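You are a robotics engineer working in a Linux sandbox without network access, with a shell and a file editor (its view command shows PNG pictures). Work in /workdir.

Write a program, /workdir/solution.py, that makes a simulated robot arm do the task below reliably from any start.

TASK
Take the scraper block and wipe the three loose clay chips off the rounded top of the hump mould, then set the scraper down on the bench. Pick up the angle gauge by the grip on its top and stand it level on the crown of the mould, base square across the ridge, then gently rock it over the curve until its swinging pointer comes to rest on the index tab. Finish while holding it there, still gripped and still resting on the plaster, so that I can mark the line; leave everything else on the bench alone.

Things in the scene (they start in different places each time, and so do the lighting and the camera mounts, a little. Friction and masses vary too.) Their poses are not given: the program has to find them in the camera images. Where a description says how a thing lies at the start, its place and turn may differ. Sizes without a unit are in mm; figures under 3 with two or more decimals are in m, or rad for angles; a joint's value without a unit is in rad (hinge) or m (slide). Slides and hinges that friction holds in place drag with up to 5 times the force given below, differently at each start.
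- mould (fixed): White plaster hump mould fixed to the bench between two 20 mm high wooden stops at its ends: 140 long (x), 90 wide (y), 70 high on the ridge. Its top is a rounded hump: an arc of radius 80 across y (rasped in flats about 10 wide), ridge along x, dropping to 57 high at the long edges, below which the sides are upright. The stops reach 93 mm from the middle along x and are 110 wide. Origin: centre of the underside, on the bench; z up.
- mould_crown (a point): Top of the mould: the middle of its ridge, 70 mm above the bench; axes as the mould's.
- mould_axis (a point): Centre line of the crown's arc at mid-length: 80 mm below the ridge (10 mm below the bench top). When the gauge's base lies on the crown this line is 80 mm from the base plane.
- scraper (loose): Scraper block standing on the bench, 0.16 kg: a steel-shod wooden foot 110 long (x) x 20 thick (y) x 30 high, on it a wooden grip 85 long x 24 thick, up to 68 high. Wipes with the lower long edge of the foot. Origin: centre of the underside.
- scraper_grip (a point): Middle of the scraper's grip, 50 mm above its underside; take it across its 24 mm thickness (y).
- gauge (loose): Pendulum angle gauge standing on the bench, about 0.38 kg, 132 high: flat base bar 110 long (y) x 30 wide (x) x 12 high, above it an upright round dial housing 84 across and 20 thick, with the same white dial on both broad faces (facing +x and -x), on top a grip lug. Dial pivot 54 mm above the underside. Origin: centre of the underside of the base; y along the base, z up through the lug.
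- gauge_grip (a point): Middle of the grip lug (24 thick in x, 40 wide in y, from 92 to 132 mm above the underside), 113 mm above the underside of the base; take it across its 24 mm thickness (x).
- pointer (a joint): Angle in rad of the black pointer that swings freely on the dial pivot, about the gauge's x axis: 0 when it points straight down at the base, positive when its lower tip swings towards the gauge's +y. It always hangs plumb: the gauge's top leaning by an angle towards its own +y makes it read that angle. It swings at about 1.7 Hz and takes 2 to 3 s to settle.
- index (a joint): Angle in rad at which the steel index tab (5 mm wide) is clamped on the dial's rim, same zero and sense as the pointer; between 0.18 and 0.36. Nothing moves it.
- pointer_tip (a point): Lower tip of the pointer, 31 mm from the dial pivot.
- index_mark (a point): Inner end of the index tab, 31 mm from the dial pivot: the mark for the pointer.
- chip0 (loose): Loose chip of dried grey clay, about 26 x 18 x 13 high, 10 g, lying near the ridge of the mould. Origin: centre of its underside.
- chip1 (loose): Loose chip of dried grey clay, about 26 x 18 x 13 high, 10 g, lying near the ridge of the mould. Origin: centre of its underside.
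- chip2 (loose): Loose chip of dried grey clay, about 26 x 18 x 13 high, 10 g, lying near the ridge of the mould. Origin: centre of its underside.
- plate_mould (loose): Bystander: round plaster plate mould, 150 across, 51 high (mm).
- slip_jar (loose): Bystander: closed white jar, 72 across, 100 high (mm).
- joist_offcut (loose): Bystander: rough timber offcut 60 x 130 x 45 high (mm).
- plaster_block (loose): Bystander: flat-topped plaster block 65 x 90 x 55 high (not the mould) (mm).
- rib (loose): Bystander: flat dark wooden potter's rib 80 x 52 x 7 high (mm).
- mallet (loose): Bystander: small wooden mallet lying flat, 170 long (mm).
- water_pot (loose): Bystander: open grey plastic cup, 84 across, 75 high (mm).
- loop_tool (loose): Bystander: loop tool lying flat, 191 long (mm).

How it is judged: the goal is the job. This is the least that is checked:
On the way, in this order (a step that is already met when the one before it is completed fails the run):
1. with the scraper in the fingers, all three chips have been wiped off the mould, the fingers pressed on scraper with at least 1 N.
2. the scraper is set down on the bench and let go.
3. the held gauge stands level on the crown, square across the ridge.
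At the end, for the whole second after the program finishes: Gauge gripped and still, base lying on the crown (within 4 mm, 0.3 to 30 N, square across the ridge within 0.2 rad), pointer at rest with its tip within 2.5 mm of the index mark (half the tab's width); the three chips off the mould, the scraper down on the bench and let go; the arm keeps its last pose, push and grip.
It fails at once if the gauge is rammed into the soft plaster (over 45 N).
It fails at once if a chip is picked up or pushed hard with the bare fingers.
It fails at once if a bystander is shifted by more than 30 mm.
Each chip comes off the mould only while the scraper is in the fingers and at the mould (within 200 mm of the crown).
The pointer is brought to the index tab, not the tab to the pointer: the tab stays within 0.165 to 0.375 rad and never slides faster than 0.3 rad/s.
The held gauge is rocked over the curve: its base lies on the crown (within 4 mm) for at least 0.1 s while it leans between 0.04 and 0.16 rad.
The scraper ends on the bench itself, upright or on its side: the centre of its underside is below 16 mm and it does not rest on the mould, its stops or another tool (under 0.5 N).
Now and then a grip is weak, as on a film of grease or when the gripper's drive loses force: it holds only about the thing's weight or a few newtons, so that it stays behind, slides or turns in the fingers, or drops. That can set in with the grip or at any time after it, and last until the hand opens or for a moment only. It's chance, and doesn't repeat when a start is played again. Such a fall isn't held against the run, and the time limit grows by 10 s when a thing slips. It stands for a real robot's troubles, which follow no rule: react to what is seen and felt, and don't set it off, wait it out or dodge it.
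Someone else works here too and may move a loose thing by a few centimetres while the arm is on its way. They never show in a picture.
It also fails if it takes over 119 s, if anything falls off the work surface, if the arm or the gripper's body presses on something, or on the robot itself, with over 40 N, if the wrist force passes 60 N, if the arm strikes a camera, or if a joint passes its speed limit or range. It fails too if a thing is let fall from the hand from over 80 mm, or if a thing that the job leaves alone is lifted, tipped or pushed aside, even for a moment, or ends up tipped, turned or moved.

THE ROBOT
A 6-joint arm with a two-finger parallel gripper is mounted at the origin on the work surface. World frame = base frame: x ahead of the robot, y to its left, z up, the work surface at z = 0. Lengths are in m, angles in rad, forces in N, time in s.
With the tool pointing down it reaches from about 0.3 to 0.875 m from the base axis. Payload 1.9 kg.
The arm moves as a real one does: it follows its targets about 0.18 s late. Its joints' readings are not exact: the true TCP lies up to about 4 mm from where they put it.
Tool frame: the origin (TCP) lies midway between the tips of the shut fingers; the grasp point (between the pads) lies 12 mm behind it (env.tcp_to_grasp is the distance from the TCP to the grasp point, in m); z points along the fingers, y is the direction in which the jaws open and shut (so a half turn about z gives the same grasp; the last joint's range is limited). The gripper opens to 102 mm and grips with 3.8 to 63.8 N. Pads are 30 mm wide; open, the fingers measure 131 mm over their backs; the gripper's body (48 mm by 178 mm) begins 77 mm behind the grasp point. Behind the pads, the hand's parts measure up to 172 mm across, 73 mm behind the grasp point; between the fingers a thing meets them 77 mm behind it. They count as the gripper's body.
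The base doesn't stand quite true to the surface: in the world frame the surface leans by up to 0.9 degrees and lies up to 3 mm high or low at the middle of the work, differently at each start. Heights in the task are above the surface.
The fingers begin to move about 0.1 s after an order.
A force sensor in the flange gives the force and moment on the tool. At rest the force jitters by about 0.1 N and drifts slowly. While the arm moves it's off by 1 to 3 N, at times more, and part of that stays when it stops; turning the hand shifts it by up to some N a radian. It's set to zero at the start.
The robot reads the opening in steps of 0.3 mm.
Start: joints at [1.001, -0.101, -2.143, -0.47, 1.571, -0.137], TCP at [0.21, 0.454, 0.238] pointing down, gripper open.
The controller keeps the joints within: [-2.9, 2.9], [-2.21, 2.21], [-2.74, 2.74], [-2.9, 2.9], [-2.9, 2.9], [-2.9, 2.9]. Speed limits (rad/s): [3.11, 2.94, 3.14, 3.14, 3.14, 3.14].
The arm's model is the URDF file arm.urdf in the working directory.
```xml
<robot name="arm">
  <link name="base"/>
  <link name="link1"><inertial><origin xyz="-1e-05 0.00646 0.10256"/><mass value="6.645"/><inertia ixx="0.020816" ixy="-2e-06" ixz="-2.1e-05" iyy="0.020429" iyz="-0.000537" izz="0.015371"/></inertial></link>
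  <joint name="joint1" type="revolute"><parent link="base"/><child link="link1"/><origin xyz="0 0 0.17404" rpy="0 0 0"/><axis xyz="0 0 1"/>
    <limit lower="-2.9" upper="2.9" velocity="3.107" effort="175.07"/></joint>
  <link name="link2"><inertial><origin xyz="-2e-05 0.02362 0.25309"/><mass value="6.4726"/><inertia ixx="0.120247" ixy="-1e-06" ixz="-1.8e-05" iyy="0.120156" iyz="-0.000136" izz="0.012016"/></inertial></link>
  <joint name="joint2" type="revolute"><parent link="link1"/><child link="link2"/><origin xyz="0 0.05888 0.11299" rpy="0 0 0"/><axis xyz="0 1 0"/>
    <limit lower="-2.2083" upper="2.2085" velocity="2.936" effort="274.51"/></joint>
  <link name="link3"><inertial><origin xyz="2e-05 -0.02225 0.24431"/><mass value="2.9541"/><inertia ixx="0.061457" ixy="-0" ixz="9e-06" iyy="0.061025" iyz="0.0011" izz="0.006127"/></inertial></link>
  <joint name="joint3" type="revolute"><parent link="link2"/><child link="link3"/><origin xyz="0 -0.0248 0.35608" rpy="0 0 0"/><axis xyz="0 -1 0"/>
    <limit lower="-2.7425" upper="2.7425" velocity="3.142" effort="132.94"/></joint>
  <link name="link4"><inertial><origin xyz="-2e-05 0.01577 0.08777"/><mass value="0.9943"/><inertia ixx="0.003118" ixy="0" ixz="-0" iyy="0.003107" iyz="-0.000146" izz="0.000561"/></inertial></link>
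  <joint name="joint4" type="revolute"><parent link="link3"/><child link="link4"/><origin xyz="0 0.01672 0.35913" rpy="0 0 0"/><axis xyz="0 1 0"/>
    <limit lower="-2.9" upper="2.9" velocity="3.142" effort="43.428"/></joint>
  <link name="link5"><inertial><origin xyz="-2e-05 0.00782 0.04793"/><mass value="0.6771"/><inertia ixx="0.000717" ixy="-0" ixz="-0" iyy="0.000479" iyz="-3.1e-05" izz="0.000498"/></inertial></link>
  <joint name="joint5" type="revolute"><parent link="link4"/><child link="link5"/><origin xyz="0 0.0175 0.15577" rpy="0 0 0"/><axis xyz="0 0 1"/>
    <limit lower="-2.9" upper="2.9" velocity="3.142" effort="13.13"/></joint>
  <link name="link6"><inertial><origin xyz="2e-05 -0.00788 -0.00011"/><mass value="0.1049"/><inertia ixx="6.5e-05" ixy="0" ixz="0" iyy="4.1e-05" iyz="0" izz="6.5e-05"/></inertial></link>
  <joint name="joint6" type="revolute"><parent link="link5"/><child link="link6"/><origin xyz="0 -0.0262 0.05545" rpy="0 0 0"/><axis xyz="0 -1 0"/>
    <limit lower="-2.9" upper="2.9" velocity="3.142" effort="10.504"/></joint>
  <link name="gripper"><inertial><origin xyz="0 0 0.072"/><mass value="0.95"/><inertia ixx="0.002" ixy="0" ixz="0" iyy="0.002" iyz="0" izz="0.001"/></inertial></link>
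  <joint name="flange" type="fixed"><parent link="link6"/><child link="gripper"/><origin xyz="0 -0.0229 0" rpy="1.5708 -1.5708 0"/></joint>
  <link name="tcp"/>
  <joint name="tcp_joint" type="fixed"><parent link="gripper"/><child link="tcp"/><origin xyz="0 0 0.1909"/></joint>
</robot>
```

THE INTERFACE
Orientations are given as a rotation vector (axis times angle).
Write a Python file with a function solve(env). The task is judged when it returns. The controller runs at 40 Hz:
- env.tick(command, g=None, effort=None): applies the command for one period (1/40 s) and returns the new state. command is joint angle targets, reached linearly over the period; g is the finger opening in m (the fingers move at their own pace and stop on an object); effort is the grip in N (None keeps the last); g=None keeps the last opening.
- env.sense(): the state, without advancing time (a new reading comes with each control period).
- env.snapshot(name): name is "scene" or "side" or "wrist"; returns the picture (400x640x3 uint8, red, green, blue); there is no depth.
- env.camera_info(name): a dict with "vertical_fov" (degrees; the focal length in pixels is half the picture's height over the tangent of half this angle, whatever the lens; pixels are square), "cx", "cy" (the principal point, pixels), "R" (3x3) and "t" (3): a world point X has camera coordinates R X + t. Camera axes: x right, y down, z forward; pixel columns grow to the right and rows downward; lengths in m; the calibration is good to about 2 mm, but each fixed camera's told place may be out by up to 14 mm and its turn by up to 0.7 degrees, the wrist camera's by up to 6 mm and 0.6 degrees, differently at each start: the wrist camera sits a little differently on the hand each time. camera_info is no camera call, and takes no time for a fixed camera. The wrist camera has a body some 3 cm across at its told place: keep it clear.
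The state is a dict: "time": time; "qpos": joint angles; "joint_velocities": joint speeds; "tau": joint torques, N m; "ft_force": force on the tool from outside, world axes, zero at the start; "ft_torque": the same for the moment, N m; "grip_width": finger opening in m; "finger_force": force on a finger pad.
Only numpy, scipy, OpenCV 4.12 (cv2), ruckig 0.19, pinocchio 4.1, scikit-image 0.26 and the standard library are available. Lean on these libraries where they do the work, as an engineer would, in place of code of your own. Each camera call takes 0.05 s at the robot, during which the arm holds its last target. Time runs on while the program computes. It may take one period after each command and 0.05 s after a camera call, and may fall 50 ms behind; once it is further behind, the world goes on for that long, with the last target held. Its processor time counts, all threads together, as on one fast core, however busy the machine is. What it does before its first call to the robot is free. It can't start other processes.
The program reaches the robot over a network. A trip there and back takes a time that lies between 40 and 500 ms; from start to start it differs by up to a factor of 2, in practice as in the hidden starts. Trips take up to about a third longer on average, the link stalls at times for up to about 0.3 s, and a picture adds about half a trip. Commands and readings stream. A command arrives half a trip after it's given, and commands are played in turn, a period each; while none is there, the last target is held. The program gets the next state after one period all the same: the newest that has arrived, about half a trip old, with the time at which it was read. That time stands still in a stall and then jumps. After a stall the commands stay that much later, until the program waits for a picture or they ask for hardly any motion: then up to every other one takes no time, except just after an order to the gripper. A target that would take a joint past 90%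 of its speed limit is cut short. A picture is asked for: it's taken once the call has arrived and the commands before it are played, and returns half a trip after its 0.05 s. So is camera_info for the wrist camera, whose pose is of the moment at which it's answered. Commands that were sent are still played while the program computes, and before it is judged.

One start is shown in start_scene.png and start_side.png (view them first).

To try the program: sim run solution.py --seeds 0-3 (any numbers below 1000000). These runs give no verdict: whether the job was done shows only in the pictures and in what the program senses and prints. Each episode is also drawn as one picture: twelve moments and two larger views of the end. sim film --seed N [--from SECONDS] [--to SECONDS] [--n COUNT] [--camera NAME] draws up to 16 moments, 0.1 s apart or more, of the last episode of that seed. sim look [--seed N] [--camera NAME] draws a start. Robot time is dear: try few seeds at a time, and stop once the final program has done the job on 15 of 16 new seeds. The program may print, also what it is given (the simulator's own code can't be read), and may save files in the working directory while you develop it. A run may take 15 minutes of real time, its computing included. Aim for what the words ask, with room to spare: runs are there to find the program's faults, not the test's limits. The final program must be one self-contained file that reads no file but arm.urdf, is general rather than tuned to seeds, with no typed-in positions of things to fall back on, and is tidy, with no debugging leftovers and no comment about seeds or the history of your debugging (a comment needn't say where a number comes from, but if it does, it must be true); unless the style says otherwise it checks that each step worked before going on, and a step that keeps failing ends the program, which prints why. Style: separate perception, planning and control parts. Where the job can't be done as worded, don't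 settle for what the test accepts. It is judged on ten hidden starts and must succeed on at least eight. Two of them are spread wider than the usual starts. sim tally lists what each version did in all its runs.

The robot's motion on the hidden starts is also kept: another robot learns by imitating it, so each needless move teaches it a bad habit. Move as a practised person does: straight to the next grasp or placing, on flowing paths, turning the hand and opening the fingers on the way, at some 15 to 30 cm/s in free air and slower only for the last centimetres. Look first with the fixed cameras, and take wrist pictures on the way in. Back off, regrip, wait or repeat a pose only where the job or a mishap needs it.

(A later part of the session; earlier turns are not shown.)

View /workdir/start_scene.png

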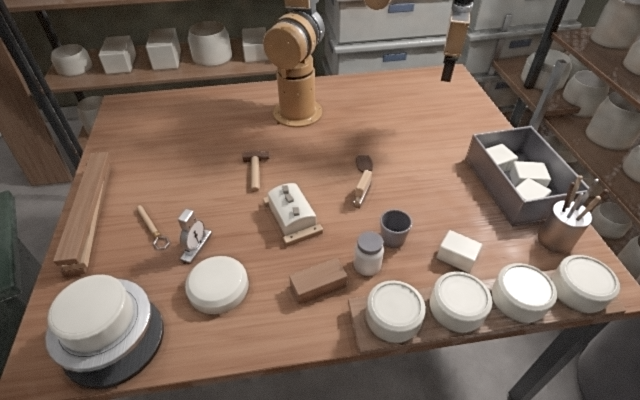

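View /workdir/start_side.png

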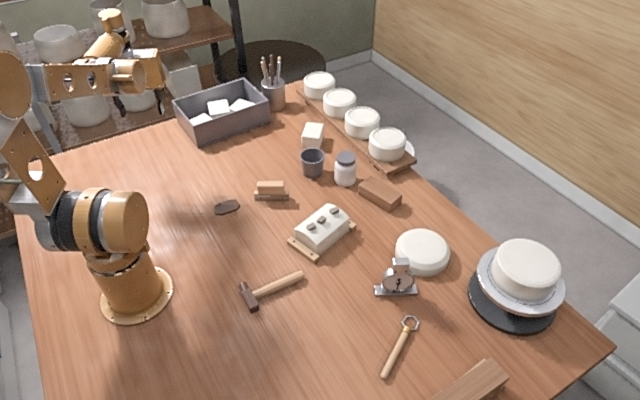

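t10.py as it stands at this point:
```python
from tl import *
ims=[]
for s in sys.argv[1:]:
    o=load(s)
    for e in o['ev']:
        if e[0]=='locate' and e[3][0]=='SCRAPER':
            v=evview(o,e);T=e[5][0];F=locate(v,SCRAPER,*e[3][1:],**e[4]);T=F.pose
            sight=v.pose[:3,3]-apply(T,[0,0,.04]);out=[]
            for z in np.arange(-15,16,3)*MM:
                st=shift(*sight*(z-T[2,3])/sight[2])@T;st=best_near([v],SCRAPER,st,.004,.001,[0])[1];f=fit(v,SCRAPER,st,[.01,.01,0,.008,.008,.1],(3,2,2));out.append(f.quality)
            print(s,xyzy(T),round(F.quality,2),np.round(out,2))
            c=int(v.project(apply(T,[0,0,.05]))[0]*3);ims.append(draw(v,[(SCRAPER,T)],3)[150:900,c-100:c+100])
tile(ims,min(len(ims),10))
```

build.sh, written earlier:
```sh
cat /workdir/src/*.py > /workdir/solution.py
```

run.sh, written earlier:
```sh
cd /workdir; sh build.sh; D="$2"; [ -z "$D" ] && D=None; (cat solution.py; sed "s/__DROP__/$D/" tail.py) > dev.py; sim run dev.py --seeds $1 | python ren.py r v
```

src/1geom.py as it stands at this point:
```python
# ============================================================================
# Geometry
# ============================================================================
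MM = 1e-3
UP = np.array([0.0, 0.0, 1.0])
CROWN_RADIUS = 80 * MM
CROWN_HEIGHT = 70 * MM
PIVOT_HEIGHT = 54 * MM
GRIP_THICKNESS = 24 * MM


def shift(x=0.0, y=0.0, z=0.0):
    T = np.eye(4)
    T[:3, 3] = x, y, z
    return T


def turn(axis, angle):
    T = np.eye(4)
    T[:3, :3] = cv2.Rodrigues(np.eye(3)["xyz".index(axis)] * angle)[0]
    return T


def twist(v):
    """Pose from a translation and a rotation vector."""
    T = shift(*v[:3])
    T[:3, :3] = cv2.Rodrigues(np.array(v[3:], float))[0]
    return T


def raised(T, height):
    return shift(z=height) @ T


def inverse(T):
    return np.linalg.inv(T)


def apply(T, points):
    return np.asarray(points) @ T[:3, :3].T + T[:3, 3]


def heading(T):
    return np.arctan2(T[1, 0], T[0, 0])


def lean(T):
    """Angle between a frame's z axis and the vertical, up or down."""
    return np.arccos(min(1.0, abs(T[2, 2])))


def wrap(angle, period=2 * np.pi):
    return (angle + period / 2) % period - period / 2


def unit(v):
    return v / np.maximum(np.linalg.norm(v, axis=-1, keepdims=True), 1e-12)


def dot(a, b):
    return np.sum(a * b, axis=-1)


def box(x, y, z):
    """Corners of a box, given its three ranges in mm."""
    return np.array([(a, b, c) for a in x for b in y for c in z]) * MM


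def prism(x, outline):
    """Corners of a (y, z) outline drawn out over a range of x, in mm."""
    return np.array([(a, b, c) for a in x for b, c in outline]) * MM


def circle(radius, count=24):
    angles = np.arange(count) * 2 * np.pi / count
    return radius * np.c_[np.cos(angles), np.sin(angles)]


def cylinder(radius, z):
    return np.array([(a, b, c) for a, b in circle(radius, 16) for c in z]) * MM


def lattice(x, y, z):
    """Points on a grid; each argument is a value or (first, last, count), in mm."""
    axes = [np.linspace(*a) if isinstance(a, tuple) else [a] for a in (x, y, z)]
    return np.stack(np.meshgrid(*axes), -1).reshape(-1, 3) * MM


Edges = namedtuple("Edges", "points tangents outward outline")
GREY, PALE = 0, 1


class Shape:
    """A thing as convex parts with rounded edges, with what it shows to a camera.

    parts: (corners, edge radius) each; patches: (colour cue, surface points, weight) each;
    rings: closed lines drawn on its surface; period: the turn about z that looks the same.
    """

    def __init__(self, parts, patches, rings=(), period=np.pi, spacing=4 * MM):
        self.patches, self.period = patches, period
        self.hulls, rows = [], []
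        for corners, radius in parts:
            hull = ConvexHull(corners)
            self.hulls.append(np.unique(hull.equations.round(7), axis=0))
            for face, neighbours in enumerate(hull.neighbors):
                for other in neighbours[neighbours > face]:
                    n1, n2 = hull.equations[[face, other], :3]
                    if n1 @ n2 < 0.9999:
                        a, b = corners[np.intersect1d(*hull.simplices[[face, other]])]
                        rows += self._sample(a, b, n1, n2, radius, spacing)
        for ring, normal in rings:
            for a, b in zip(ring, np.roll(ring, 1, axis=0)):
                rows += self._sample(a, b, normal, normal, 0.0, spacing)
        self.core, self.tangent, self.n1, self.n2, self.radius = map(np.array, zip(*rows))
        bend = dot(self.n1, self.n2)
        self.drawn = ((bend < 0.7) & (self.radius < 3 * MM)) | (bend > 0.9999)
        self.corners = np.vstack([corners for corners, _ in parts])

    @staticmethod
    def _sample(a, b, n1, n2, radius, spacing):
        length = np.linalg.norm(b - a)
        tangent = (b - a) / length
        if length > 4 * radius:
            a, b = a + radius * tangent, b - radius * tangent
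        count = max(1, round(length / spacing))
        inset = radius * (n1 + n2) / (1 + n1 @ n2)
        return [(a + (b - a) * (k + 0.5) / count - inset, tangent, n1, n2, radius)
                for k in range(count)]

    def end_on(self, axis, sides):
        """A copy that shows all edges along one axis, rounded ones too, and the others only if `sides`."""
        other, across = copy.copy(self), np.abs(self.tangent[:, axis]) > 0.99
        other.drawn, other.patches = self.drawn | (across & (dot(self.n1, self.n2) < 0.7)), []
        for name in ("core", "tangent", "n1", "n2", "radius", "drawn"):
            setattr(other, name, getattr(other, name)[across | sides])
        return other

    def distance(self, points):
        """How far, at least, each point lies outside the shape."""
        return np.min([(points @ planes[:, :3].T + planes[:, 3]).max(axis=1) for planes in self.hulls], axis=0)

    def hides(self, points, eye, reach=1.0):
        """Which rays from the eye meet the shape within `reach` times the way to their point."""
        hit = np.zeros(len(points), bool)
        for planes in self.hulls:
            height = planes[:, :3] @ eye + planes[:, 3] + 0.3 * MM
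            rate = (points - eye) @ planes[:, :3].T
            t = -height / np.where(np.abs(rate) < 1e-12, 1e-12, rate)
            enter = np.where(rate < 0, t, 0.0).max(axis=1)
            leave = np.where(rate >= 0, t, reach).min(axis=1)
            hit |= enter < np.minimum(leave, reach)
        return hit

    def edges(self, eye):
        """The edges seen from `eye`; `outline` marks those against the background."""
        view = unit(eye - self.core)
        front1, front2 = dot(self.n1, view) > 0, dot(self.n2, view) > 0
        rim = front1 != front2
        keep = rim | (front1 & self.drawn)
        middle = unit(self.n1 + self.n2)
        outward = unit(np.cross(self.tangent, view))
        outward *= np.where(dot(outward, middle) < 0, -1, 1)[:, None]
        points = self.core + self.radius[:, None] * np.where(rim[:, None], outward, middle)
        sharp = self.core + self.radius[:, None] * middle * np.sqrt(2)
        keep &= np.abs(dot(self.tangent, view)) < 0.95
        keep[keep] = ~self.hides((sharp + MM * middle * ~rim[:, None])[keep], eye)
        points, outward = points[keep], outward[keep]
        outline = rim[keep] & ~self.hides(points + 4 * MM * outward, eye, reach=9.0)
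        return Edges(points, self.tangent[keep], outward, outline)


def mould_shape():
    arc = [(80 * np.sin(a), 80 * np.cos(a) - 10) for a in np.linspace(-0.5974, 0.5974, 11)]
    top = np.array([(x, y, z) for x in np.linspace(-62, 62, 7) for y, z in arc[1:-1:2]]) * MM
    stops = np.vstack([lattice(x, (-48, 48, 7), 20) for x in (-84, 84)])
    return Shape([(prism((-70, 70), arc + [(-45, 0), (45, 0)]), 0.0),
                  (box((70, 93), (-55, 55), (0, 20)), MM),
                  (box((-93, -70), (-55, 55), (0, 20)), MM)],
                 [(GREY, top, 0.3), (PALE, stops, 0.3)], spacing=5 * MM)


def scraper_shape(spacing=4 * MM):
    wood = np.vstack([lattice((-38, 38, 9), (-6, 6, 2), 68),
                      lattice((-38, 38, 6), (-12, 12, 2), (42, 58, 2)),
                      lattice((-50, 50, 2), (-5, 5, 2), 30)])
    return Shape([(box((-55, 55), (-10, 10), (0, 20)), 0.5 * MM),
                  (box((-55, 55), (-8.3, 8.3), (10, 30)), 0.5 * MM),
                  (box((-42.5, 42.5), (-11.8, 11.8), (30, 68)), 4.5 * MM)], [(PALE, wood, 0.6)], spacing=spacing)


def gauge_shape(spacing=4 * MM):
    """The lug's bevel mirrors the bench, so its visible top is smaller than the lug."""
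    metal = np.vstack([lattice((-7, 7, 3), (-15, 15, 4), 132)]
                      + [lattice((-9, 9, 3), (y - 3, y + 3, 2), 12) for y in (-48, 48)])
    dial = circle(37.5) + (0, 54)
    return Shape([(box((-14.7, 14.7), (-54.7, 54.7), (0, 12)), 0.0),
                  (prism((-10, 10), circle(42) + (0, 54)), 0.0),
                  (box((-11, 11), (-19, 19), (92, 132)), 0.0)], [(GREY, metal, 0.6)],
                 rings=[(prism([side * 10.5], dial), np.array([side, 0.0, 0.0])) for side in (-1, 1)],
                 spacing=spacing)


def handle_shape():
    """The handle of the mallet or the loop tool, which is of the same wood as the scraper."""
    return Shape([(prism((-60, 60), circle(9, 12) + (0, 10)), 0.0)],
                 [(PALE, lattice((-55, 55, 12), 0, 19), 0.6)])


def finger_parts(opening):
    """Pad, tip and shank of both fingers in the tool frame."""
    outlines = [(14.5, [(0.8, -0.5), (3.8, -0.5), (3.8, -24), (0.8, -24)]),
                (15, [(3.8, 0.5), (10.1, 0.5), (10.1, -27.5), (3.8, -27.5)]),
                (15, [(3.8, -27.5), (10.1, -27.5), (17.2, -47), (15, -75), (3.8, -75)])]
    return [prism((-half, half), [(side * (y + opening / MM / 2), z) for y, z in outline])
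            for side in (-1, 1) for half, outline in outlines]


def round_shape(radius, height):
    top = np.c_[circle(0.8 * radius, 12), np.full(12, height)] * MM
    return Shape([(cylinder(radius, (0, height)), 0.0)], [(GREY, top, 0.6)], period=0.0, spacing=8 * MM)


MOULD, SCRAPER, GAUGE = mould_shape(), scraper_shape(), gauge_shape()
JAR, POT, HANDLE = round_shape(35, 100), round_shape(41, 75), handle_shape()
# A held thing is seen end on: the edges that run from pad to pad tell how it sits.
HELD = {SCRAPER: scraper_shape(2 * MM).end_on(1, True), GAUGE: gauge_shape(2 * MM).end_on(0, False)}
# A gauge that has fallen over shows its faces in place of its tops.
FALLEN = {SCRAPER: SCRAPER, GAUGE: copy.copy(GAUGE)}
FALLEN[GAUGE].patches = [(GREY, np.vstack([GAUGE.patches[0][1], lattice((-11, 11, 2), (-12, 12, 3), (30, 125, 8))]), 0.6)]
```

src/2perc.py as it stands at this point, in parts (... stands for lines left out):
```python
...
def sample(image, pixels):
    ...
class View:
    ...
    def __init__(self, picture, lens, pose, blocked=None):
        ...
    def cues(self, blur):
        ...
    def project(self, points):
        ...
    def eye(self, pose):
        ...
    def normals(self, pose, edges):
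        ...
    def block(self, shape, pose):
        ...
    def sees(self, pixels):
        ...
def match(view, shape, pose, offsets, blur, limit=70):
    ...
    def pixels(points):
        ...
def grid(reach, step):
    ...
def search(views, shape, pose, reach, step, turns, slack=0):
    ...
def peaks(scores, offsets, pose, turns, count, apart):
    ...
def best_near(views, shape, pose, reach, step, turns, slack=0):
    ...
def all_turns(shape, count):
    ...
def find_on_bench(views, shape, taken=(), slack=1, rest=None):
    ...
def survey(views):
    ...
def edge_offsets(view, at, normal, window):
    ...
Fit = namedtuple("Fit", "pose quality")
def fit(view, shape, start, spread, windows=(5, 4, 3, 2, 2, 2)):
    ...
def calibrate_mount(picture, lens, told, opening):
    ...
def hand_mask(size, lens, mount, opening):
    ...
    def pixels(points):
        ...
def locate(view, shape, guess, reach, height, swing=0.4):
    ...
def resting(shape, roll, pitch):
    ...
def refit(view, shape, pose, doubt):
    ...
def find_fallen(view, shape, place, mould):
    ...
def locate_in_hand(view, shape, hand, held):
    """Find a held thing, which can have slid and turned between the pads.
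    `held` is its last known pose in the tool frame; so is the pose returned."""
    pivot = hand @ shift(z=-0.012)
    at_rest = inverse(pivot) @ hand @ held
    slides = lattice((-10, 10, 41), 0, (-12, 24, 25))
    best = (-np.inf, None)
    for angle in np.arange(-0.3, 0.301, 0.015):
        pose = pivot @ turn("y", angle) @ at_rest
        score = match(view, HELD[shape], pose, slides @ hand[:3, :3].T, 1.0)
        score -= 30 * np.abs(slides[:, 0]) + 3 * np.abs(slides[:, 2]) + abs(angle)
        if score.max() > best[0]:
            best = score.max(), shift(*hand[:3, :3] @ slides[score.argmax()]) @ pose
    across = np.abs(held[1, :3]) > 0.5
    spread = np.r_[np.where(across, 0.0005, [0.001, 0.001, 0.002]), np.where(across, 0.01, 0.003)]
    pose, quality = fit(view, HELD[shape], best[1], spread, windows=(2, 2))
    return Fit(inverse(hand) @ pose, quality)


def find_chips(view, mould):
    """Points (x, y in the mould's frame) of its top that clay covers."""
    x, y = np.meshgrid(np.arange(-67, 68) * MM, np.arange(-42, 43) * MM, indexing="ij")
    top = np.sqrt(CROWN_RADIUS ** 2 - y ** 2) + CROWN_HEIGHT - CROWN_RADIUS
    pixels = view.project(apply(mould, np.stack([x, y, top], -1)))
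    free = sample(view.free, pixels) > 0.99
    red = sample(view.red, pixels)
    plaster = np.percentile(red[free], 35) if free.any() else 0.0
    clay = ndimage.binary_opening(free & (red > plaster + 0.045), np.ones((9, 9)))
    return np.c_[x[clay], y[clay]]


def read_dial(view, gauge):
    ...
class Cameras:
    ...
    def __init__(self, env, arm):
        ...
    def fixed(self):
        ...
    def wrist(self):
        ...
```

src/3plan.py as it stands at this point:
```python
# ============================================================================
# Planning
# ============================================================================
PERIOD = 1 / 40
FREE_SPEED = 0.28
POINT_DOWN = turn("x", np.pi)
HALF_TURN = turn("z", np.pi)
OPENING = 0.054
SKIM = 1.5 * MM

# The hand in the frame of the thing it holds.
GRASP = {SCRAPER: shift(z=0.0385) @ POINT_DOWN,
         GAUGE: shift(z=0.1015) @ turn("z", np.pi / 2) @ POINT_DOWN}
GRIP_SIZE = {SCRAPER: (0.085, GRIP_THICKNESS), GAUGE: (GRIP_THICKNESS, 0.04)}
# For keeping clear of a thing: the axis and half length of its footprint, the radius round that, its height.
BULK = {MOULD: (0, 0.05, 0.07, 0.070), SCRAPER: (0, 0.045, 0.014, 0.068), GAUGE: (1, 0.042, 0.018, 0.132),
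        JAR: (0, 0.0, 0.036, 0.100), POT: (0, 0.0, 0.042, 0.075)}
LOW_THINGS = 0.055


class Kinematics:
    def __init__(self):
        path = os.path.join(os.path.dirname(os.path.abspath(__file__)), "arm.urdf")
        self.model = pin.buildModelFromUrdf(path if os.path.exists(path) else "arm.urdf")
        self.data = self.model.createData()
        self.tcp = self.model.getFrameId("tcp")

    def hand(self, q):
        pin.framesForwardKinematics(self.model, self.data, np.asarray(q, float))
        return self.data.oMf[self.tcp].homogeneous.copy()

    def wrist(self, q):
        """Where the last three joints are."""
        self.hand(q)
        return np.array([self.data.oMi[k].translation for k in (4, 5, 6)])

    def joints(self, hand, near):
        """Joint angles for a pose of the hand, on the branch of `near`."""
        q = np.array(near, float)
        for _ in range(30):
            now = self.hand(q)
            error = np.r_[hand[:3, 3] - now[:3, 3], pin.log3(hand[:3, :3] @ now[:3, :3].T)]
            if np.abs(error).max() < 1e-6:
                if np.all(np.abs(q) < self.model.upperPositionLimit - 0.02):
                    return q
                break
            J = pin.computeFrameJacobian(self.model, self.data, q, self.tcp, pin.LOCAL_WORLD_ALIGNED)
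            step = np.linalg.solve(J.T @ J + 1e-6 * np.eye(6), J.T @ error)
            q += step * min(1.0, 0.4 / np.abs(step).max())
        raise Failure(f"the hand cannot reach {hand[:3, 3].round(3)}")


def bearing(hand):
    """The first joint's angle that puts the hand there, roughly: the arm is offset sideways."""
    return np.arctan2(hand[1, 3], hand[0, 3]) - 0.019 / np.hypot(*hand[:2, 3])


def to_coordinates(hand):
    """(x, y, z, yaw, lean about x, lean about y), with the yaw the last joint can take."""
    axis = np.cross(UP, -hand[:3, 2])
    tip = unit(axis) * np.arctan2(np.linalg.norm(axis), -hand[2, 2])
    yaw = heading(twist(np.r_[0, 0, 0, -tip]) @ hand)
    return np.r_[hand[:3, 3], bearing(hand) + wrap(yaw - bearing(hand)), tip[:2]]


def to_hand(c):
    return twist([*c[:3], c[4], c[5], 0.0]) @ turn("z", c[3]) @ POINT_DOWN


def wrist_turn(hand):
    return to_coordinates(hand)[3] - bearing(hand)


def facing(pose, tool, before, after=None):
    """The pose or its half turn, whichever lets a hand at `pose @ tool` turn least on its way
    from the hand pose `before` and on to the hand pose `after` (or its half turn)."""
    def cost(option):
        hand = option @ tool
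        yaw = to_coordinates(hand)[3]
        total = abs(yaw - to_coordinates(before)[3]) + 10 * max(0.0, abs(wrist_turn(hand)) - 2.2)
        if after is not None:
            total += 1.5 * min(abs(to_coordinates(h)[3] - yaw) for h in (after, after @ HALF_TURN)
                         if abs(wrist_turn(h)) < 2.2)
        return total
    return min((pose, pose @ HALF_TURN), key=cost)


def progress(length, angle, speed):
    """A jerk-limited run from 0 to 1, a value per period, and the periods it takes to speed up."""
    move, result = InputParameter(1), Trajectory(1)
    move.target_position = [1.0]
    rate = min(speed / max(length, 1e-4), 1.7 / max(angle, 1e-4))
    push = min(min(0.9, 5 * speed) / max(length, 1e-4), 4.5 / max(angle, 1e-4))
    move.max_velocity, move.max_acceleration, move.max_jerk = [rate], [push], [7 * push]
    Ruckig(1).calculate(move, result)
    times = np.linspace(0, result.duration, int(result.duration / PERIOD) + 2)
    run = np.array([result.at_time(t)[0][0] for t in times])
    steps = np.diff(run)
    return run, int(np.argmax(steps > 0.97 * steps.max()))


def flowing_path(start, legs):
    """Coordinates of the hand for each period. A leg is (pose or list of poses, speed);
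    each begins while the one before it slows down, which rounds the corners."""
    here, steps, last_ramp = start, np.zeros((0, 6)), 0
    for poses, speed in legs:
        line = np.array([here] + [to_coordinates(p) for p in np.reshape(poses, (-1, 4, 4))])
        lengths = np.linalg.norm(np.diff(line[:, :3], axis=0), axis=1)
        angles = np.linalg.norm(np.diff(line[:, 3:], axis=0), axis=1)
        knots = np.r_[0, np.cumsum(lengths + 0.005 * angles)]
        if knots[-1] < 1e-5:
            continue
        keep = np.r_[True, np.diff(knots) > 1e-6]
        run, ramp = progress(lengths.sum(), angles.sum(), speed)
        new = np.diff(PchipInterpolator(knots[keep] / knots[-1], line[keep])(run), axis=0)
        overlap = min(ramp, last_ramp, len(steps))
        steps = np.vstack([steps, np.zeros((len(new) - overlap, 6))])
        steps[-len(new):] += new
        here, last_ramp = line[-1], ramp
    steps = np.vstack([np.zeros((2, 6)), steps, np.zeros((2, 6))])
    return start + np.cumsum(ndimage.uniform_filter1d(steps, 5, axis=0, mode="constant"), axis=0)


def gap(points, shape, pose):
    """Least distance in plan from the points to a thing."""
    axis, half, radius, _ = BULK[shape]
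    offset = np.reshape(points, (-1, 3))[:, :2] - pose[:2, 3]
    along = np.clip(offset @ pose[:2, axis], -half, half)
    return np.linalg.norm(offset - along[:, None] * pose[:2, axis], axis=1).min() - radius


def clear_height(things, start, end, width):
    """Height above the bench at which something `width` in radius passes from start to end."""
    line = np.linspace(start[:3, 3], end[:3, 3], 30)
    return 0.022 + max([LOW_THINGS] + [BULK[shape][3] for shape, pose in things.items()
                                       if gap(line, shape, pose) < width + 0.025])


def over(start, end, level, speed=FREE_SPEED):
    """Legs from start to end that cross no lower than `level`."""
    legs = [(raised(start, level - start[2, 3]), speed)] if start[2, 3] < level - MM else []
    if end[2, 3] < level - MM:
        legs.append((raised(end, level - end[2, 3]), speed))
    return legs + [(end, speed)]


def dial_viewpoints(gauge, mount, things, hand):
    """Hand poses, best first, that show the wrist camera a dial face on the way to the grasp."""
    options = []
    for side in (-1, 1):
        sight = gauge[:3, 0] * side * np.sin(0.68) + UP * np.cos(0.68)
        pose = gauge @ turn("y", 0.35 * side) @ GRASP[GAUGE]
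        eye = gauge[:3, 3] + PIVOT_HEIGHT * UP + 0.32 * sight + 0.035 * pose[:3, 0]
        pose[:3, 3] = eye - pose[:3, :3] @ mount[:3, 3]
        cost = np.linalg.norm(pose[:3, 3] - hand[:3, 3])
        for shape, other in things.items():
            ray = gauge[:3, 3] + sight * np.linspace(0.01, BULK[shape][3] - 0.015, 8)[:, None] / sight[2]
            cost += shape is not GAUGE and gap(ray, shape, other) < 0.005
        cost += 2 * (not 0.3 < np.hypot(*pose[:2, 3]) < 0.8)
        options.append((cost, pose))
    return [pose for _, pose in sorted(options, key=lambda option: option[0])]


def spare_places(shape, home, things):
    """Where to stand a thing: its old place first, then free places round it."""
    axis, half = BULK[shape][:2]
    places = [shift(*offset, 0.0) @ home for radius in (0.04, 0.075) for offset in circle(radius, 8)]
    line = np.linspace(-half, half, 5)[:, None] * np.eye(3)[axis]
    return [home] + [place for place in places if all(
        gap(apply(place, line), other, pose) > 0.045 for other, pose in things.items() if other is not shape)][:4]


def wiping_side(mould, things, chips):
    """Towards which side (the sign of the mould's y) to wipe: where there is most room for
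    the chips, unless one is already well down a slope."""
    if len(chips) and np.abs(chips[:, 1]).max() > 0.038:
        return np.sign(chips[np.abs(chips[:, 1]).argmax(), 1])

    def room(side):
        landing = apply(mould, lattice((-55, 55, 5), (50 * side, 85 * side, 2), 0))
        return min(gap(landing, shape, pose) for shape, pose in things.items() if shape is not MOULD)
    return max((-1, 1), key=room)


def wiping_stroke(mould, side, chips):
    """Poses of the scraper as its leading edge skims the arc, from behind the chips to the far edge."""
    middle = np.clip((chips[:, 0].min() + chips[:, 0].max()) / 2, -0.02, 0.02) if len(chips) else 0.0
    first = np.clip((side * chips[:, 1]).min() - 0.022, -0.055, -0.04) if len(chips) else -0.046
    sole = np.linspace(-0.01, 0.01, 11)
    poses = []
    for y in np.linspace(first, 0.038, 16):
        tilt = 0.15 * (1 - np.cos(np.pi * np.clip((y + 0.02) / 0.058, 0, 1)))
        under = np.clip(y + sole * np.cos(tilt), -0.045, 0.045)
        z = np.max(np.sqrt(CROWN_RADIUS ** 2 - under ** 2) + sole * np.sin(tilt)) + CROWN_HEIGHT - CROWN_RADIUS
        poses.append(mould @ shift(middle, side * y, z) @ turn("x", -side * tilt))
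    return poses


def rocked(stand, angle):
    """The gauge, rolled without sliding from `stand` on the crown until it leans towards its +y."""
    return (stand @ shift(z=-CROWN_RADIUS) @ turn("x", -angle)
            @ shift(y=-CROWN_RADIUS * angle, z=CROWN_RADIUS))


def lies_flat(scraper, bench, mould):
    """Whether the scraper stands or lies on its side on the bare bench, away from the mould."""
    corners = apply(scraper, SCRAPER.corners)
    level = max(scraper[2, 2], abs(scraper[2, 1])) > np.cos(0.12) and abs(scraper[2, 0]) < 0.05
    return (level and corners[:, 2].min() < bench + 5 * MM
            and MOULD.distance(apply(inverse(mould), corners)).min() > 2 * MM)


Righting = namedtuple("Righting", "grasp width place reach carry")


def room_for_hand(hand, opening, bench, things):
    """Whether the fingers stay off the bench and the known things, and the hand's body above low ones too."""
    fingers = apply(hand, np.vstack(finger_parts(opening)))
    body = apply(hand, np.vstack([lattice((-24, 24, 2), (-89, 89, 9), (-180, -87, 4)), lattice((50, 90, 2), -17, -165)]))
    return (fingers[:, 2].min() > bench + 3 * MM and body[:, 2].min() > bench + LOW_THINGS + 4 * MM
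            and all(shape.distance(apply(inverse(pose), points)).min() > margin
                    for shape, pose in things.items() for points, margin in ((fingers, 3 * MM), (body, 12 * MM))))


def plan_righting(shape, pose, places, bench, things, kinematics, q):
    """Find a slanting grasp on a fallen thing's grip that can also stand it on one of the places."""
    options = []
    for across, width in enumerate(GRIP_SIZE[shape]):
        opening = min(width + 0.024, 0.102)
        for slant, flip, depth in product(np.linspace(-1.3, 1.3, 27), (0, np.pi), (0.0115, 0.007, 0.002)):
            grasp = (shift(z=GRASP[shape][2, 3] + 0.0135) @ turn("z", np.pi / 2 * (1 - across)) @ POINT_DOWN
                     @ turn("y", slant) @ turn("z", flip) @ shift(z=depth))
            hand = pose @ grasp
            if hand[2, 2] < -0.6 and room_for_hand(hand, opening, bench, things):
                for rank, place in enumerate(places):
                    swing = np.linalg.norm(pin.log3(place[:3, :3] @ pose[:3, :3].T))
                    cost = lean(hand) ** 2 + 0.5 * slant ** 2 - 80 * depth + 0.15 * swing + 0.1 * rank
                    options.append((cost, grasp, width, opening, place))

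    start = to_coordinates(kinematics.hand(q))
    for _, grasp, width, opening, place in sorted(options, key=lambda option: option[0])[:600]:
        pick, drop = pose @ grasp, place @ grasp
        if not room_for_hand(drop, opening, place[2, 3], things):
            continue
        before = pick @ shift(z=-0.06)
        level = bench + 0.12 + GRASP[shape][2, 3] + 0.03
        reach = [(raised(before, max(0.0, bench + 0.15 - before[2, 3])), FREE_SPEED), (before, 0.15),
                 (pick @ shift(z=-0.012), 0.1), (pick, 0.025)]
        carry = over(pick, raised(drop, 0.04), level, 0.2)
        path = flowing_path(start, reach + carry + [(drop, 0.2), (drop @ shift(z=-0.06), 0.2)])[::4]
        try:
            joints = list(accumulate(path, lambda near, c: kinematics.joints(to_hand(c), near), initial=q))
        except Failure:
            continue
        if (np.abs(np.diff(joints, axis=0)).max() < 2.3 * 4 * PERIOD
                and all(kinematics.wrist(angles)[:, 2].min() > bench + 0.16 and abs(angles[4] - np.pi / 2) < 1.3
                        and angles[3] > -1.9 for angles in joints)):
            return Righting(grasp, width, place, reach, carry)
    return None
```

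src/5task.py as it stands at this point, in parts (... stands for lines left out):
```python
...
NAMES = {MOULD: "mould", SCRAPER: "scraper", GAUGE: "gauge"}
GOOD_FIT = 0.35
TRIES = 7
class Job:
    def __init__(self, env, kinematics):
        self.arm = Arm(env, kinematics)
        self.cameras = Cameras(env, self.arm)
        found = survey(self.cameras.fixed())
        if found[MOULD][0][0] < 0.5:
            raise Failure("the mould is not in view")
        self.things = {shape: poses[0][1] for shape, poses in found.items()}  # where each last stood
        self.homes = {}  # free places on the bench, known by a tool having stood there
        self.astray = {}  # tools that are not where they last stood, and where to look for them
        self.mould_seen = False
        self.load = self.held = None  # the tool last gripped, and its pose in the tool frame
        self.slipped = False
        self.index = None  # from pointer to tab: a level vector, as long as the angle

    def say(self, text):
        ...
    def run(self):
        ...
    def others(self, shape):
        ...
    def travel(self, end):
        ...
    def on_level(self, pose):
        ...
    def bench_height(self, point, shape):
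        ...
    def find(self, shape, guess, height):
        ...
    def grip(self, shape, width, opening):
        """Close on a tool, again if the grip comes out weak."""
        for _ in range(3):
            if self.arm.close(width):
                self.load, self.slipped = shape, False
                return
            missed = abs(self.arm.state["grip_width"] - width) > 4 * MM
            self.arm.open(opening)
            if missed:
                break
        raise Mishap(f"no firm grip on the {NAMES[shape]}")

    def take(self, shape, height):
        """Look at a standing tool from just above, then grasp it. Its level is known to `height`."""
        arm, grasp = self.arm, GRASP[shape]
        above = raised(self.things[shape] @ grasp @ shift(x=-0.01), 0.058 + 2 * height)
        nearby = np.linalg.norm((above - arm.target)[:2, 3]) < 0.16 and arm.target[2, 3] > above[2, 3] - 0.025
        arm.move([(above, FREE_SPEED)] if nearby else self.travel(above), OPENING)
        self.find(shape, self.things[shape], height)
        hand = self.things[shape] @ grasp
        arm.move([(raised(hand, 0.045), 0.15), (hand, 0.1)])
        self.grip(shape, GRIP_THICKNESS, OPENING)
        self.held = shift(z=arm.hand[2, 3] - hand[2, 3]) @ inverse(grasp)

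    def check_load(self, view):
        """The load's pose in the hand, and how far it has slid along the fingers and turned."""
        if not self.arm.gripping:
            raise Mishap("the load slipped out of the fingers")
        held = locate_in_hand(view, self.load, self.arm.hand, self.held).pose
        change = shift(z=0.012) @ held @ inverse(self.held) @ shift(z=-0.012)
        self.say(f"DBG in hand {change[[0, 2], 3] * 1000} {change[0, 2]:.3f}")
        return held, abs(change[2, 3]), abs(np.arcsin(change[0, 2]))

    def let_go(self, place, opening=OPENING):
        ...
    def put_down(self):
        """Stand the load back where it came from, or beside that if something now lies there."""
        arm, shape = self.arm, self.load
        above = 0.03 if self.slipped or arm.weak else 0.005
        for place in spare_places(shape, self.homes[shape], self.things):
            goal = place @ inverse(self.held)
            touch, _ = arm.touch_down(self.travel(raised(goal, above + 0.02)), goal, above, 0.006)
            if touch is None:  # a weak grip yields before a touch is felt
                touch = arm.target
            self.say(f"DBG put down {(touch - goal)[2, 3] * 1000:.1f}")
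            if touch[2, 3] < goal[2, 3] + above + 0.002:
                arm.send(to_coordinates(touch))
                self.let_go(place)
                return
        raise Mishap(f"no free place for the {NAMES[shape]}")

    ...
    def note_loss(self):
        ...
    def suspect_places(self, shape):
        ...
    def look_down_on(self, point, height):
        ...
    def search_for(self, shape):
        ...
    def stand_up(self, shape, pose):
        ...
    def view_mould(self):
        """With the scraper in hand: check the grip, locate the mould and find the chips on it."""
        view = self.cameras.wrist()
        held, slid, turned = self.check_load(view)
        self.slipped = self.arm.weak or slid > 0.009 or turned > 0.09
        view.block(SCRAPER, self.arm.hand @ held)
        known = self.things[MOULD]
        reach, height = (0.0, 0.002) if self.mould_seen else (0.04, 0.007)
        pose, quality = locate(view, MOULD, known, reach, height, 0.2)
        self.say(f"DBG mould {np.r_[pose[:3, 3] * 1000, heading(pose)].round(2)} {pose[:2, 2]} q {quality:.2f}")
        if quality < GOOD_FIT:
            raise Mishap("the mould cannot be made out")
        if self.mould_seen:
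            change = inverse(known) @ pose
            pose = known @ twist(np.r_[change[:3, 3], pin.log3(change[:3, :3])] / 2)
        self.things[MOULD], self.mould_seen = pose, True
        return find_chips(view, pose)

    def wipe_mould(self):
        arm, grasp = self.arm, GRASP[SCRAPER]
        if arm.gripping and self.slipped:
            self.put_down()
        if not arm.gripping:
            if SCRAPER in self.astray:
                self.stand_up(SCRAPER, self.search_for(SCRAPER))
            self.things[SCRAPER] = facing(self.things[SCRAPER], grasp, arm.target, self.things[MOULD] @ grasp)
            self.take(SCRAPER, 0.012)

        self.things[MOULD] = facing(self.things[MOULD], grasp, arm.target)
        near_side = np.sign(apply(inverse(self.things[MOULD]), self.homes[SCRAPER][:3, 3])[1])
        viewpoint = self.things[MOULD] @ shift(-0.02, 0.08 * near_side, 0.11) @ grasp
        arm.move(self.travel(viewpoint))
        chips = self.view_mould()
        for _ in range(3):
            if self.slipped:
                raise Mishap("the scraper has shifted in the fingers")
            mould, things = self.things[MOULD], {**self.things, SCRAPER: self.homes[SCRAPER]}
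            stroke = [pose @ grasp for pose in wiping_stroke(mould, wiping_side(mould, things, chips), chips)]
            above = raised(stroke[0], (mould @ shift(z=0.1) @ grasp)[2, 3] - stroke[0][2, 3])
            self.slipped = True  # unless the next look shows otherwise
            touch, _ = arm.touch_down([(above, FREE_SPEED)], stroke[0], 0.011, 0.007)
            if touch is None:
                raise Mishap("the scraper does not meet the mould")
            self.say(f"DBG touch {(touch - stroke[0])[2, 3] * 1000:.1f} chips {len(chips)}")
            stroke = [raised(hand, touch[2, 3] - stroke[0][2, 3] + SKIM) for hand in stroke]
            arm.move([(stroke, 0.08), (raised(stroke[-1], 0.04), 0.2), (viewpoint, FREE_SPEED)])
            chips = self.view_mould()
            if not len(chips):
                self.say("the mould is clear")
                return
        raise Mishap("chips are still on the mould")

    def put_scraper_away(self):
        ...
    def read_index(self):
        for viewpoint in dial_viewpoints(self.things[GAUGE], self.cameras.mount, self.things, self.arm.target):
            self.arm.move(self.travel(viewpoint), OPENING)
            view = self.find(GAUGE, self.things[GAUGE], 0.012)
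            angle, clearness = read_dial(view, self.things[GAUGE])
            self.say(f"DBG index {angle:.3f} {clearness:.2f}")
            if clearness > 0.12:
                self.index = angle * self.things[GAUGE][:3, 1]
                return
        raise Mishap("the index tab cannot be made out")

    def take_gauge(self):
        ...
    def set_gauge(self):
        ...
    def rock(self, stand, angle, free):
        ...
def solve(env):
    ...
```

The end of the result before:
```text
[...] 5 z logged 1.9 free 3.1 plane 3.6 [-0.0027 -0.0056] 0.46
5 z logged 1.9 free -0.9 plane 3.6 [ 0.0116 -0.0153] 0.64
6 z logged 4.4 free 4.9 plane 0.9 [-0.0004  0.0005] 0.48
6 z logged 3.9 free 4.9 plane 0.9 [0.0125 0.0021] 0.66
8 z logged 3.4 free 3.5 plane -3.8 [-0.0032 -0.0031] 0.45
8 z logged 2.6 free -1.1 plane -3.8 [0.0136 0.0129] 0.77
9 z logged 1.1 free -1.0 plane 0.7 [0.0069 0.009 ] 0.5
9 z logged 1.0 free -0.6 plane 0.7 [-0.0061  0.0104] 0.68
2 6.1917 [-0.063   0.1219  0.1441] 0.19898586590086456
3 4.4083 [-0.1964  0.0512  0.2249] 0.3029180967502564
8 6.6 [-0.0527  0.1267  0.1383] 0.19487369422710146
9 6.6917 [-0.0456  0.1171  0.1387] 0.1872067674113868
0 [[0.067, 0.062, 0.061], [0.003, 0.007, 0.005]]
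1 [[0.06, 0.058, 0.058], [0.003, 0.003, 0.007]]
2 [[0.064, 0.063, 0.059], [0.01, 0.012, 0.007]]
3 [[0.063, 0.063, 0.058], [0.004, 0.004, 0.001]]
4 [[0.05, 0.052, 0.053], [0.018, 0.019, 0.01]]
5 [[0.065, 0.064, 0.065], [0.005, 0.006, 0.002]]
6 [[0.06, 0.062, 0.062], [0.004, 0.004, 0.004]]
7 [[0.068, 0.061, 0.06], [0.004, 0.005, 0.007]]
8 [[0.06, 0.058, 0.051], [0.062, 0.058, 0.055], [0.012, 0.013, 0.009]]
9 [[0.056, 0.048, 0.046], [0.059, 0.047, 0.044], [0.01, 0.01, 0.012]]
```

```bash
cd /workdir; python - <<'E'
def sub(p,*pairs):
    s=open(p).read()
    for a,b in pairs:
        assert a in s,(p,a)
        s=s.replace(a,b)
    open(p,'w').write(s)
open('sub.py','w').write('''def sub(p,*pairs):
    s=open(p).read()
    for a,b in pairs:
        assert a in s,(p,a)
        s=s.replace(a,b)
    open(p,'w').write(s)
''')
sub('src/1geom.py',("box((-55, 55), (-10, 10), (0, 20)), 0.5 * MM","box((-53.5, 53.5), (-10, 10), (0, 20)), 0.5 * MM"),("(-8.3, 8.3), (10, 30))","(-8.3, 8.3), (0, 30))"))
sub('src/2perc.py',("plaster + 0.045","plaster + 0.032"),("(-12, 24, 25)","(-3, 24, 19)"))
sub('src/3plan.py',('''def clear_height(things, start, end, width):
    """Height above the bench at which something `width` in radius passes from start to end."""
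    line = np.linspace(start[:3, 3], end[:3, 3], 30)
''','''def crossing(start, end):
    """Hand poses from start to end: a straight line, bowed out where it would fold the elbow too far."""
    a, b = to_coordinates(start), to_coordinates(end)
    line = np.linspace(a, b, 21)
    radii = np.linalg.norm(line[:, :2], axis=1)
    k = radii.argmin()
    lacking = min(0.43, radii[0], radii[-1]) - radii[k]
    if lacking > 0:
        bow = np.sin(np.linspace(0, np.pi, len(line)))
        line[:, :2] += np.outer(bow, line[k, :2] / radii[k]) * min(lacking / bow[k], 2 * lacking)
    return [to_hand(c) for c in line]


def clear_height(things, start, end, width):
    """Height above the bench at which something `width` in radius passes from start to end."""
    line = np.array(crossing(start, end))[:, :3, 3]
'''),('''    legs = [(raised(start, level - start[2, 3]), speed)] if start[2, 3] < level - MM else []
    if end[2, 3] < level - MM:
        legs.append((raised(end, level - end[2, 3]), speed))
    return legs + [(end, speed)]
''','''    up, down = (raised(pose, max(0.0, level - pose[2, 3])) for pose in (start, end))
    return [(up, speed), (crossing(up, down)[1:], speed), (end, speed)]
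'''),('''        raise Failure(f"the hand cannot reach {hand[:3, 3].round(3)}")
''','''        raise Failure(f"the hand cannot reach {hand[:3, 3].round(3)}")

    def trace(self, legs, q):
        """Joint angles along the legs, or None if the arm cannot follow them with ease."""
        path = flowing_path(to_coordinates(self.hand(q)), legs)
        try:
            joints = np.array(list(accumulate(
                [*path[::4], path[-1]], lambda near, c: self.joints(to_hand(c), near), initial=q)))
        except Failure:
            return None
        easy = (np.abs(np.diff(joints, axis=0)).max() < 2.6 * 4 * PERIOD
                and np.all(np.abs(joints) < self.model.upperPositionLimit - 0.06) and joints[:, 2].max() < -0.3)
        return joints if easy else None
'''),("        cost += 2 * (not 0.3 < np.hypot(*pose[:2, 3]) < 0.8)\n",""),
("    start = to_coordinates(kinematics.hand(q))\n",""),
('''        path = flowing_path(start, reach + carry + [(drop, 0.2), (drop @ shift(z=-0.06), 0.2)])[::4]
        try:
            joints = list(accumulate(path, lambda near, c: kinematics.joints(to_hand(c), near), initial=q))
        except Failure:
            continue
        if (np.abs(np.diff(joints, axis=0)).max() < 2.3 * 4 * PERIOD
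                and all(kinematics.wrist(angles)[:, 2].min() > bench + 0.16 and abs(angles[4] - np.pi / 2) < 1.3
                        and angles[3] > -1.9 for angles in joints)):
''','''        joints = kinematics.trace(reach + carry + [(drop, 0.2), (drop @ shift(z=-0.06), 0.2)], q)
        if joints is not None and all(kinematics.wrist(angles)[:, 2].min() > bench + 0.13
                                      and abs(angles[4] - np.pi / 2) < 1.3 and abs(angles[3]) < 1.9 for angles in joints):
'''))
sub('src/5task.py',('''        above = raised(self.things[shape] @ grasp @ shift(x=-0.01), 0.058 + 2 * height)
''','''        back, rise = LOOK_BEFORE_GRASP[shape]
        above = raised(self.things[shape] @ grasp @ shift(x=-back), rise)
'''),("TRIES = 7\n","TRIES = 7\nLOOK_BEFORE_GRASP = {SCRAPER: (0.035, 0.08), GAUGE: (0.01, 0.06)}  # how far behind and above the grasp\n"),
("return held, abs(change[2, 3]), abs","return held, max(0.0, change[2, 3]), abs"),
("        self.slipped = False\n        self.index","        self.slipped = False  # whether the load needs gripping afresh\n        self.sag = 0.0  # how much lower than planned it may hang\n        self.index"),
("self.load, self.slipped = shape, False","self.load, self.slipped, self.sag = shape, False, 0.0"),
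("else 0.005\n","else 0.005 + self.sag\n"),
("held, slid, turned = self.check_load(view)\n        self.slipped = self.arm.weak or slid > 0.009","held, self.sag, turned = self.check_load(view)\n        self.slipped = self.arm.weak or self.sag > 0.013"),
("stroke[0], 0.011, 0.007)","stroke[0], 0.008 + self.sag, 0.012)"),
('''            self.arm.move(self.travel(viewpoint), OPENING)
            view = self.find''','''            legs = self.travel(viewpoint)
            if self.arm.kinematics.trace(legs, self.arm.q) is None:
                continue
            self.arm.move(legs, OPENING)
            view = self.find'''))
E
sh build.sh; python t10.py 0 1 2 3 4 5 6 7 8 9; sh run.sh 7,10-12
```

```text
0 [481.307 393.858  12.663  -0.71 ] 0.74 [0.26 0.35 0.37 0.36 0.46 0.49 0.54 0.54 0.55 0.71 0.65]
1 [ 472.623 -269.262    3.099    1.703] 0.61 [0.32 0.35 0.41 0.43 0.4  0.52 0.63 0.55 0.57 0.56 0.55]
2 [ 523.508 -267.155    0.716   -0.189] 0.72 [0.52 0.55 0.54 0.6  0.55 0.69 0.66 0.6  0.55 0.51 0.42]
3 [412.883 429.947   0.055   0.846] 0.8 [0.57 0.61 0.75 0.79 0.79 0.8  0.78 0.79 0.76 0.72 0.67]
4 [ 639.201 -320.793    5.634    0.559] 0.83 [0.57 0.64 0.67 0.69 0.7  0.6  0.72 0.81 0.78 0.68 0.66]
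5 [585.045 210.076   5.991   1.939] 0.8 [0.39 0.33 0.33 0.5  0.54 0.56 0.65 0.78 0.68 0.67 0.72]
6 [602.957 361.374   1.34    1.663] 0.62 [0.43 0.44 0.46 0.48 0.51 0.58 0.61 0.52 0.62 0.62 0.61]
7 [674.397 234.606   4.706   1.313] 0.62 [0.44 0.49 0.52 0.48 0.52 0.52 0.6  0.65 0.63 0.7  0.65]
8 [ 520.329 -350.21     2.072   -0.723] 0.54 [0.49 0.46 0.44 0.41 0.45 0.45 0.58 0.56 0.42 0.51 0.38]
8 [ 521.304 -350.406    3.466   -0.7  ] 0.69 [0.56 0.46 0.47 0.55 0.57 0.56 0.7  0.54 0.56 0.52 0.49]
9 [ 454.766 -384.547    2.345    0.805] 0.63 [0.44 0.47 0.56 0.59 0.6  0.63 0.64 0.65 0.63 0.55 0.41]
9 [ 455.041 -384.119    2.489    0.813] 0.71 [0.4  0.45 0.47 0.48 0.47 0.66 0.69 0.61 0.64 0.58 0.54]
seed 7: ran (44.62 s, 2.92 s of it while the program computed)
  peaks (forces smoothed over 0.04 s; joint_speed as a share of its limit): {'wrist_N': 12.49, 'joint_speed': 0.57}
  printed:
      7.0 s  DBG scraper [674.08 235.58   6.62   1.31] q 0.71
     11.9 s  DBG in hand [-0.613  0.315] -0.031
     11.9 s  DBG mould [502.77 136.23   6.65  -0.17] [ 0.006 -0.002] q 0.68
     15.7 s  DBG touch -2.7 chips 1505
     19.2 s  DBG in hand [-0.662  0.195] -0.030
     19.2 s  DBG mould [503.25 135.91   7.41  -0.17] [ 0.008 -0.004] q 0.68
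     19.2 s  the mould is clear
     22.9 s  DBG put down -0.0
     23.4 s  the scraper is on the bench
     27.3 s  DBG gauge [ 406.11 -227.83   -2.17   -0.69] q 0.53
     27.3 s  DBG index -0.270 0.39
     29.3 s  DBG gauge [ 407.65 -226.78   -1.97   -0.71] q 0.66
     31.4 s  DBG lean -0.270
     34.4 s  DBG in hand [ 0.247 -3.055] -0.002
     37.9 s  DBG touch -3.6
     42.4 s  DBG in hand [ 0.112 -1.992] 0.001
     42.7 s  DBG depth 0.0 force 9.3
     42.7 s  the gauge rests on the crown, leaning 0.27 rad; mark the line
seed 10: ran (39.91 s, 2.98 s of it while the program computed)
  peaks (forces smoothed over 0.04 s; joint_speed as a share of its limit): {'wrist_N': 8.7, 'joint_speed': 0.4}
  printed:
      6.0 s  DBG scraper [575.97 263.24   4.9    0.32] q 0.70
     10.5 s  DBG in hand [-0.278 -0.737] -0.013
     10.5 s  DBG mould [ 589.45 -110.64    3.81   -0.22] [ 0.006 -0.005] q 0.80
     14.1 s  DBG touch -0.6 chips 1528
     17.1 s  DBG in hand [-1.763  0.015] -0.004
     17.1 s  DBG mould [ 589.   -108.44    3.01   -0.22] [ 0.011 -0.007] q 0.76
     17.1 s  the mould is clear
     21.2 s  DBG put down -2.2
     21.6 s  the scraper is on the bench
     24.6 s  DBG gauge [ 445.31 -273.16    4.36   -1.71] q 0.50
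     24.6 s  DBG index -0.260 0.56
     26.5 s  DBG gauge [ 446.19 -271.23    3.29   -1.7 ] q 0.71
     28.4 s  DBG lean -0.260
     30.8 s  DBG in hand [-0.287  0.174] -0.005
     33.6 s  DBG touch -0.3
     37.9 s  DBG in hand [-0.364  1.449] -0.002
     38.2 s  DBG depth -0.1 force 9.7
     38.2 s  the gauge rests on the crown, leaning 0.26 rad; mark the line
seed 11: ran (42.78 s, 2.87 s of it while the program computed)
  peaks (forces smoothed over 0.04 s; joint_speed as a share of its limit): {'wrist_N': 13.62, 'joint_speed': 0.48}
  printed:
      6.3 s  DBG scraper [560.92 380.64   0.05   0.31] q 0.76
     10.9 s  DBG in hand [-1.832  2.724] -0.042
     10.9 s  DBG mould [509.55  81.8    0.7   -0.29] [-0.002 -0.   ] q 0.73
     13.9 s  DBG touch 1.2 chips 1406
     17.2 s  DBG in hand [-1.854  3.02 ] -0.043
     17.2 s  DBG mould [510.34  81.     1.62  -0.3 ] [-0.002 -0.   ] q 0.71
     17.2 s  the mould is clear
     21.2 s  DBG put down 0.0
     21.8 s  the scraper is on the bench
     25.7 s  DBG gauge [ 442.31 -362.47    1.1    -1.92] q 0.56
     25.7 s  DBG index -0.300 0.50
     27.7 s  DBG gauge [ 443.56 -357.55    0.83   -1.91] q 0.67
     29.7 s  DBG lean -0.300
     33.0 s  DBG in hand [-0.932 -3.302] 0.002
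     36.1 s  DBG touch -2.3
     40.7 s  DBG in hand [-0.913  0.126] -0.004
     40.9 s  DBG depth -0.2 force 10.0
     40.9 s  the gauge rests on the crown, leaning 0.30 rad; mark the line
seed 12: ran (45.4 s, 2.93 s of it while the program computed)
  peaks (forces smoothed over 0.04 s; joint_speed as a share of its limit): {'wrist_N': 14.26, 'joint_speed': 0.45}
  printed:
      6.2 s  DBG scraper [468.96 415.72   1.86   1.93] q 0.72
     11.4 s  DBG in hand [-0.155  4.225] -0.012
     11.4 s  DBG mould [612.28 163.21   3.    -0.21] [-0.005 -0.   ] q 0.81
     14.3 s  DBG touch 3.5 chips 1624
     17.5 s  DBG in hand [-0.155  4.355] -0.013
     17.5 s  DBG mould [612.57 164.46   3.22  -0.2 ] [-0.008 -0.002] q 0.83
     17.5 s  the mould is clear
     22.1 s  DBG put down -0.0
     22.6 s  the scraper is on the bench
     27.7 s  DBG gauge [ 439.47 -278.67    6.47   -1.3 ] q 0.49
     27.7 s  DBG index -0.370 0.41
     30.1 s  DBG gauge [ 438.46 -276.89    4.5    -1.27] q 0.79
     32.1 s  DBG lean -0.370
     35.8 s  DBG in hand [-0.364 -3.296] 0.002
     38.7 s  DBG touch 0.4
     43.2 s  DBG in hand [ 0.097 -2.795] -0.004
     43.5 s  DBG depth -0.2 force 8.2
     43.5 s  the gauge rests on the crown, leaning 0.37 rad; mark the line
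seed 7 drawn, picture: /workdir/pics/film_44_7.png
seed 10 drawn, picture: /workdir/pics/film_44_10.png
seed 11 drawn, picture: /workdir/pics/film_44_11.png
seed 12 drawn, picture: /workdir/pics/film_44_12.png
4 run
```

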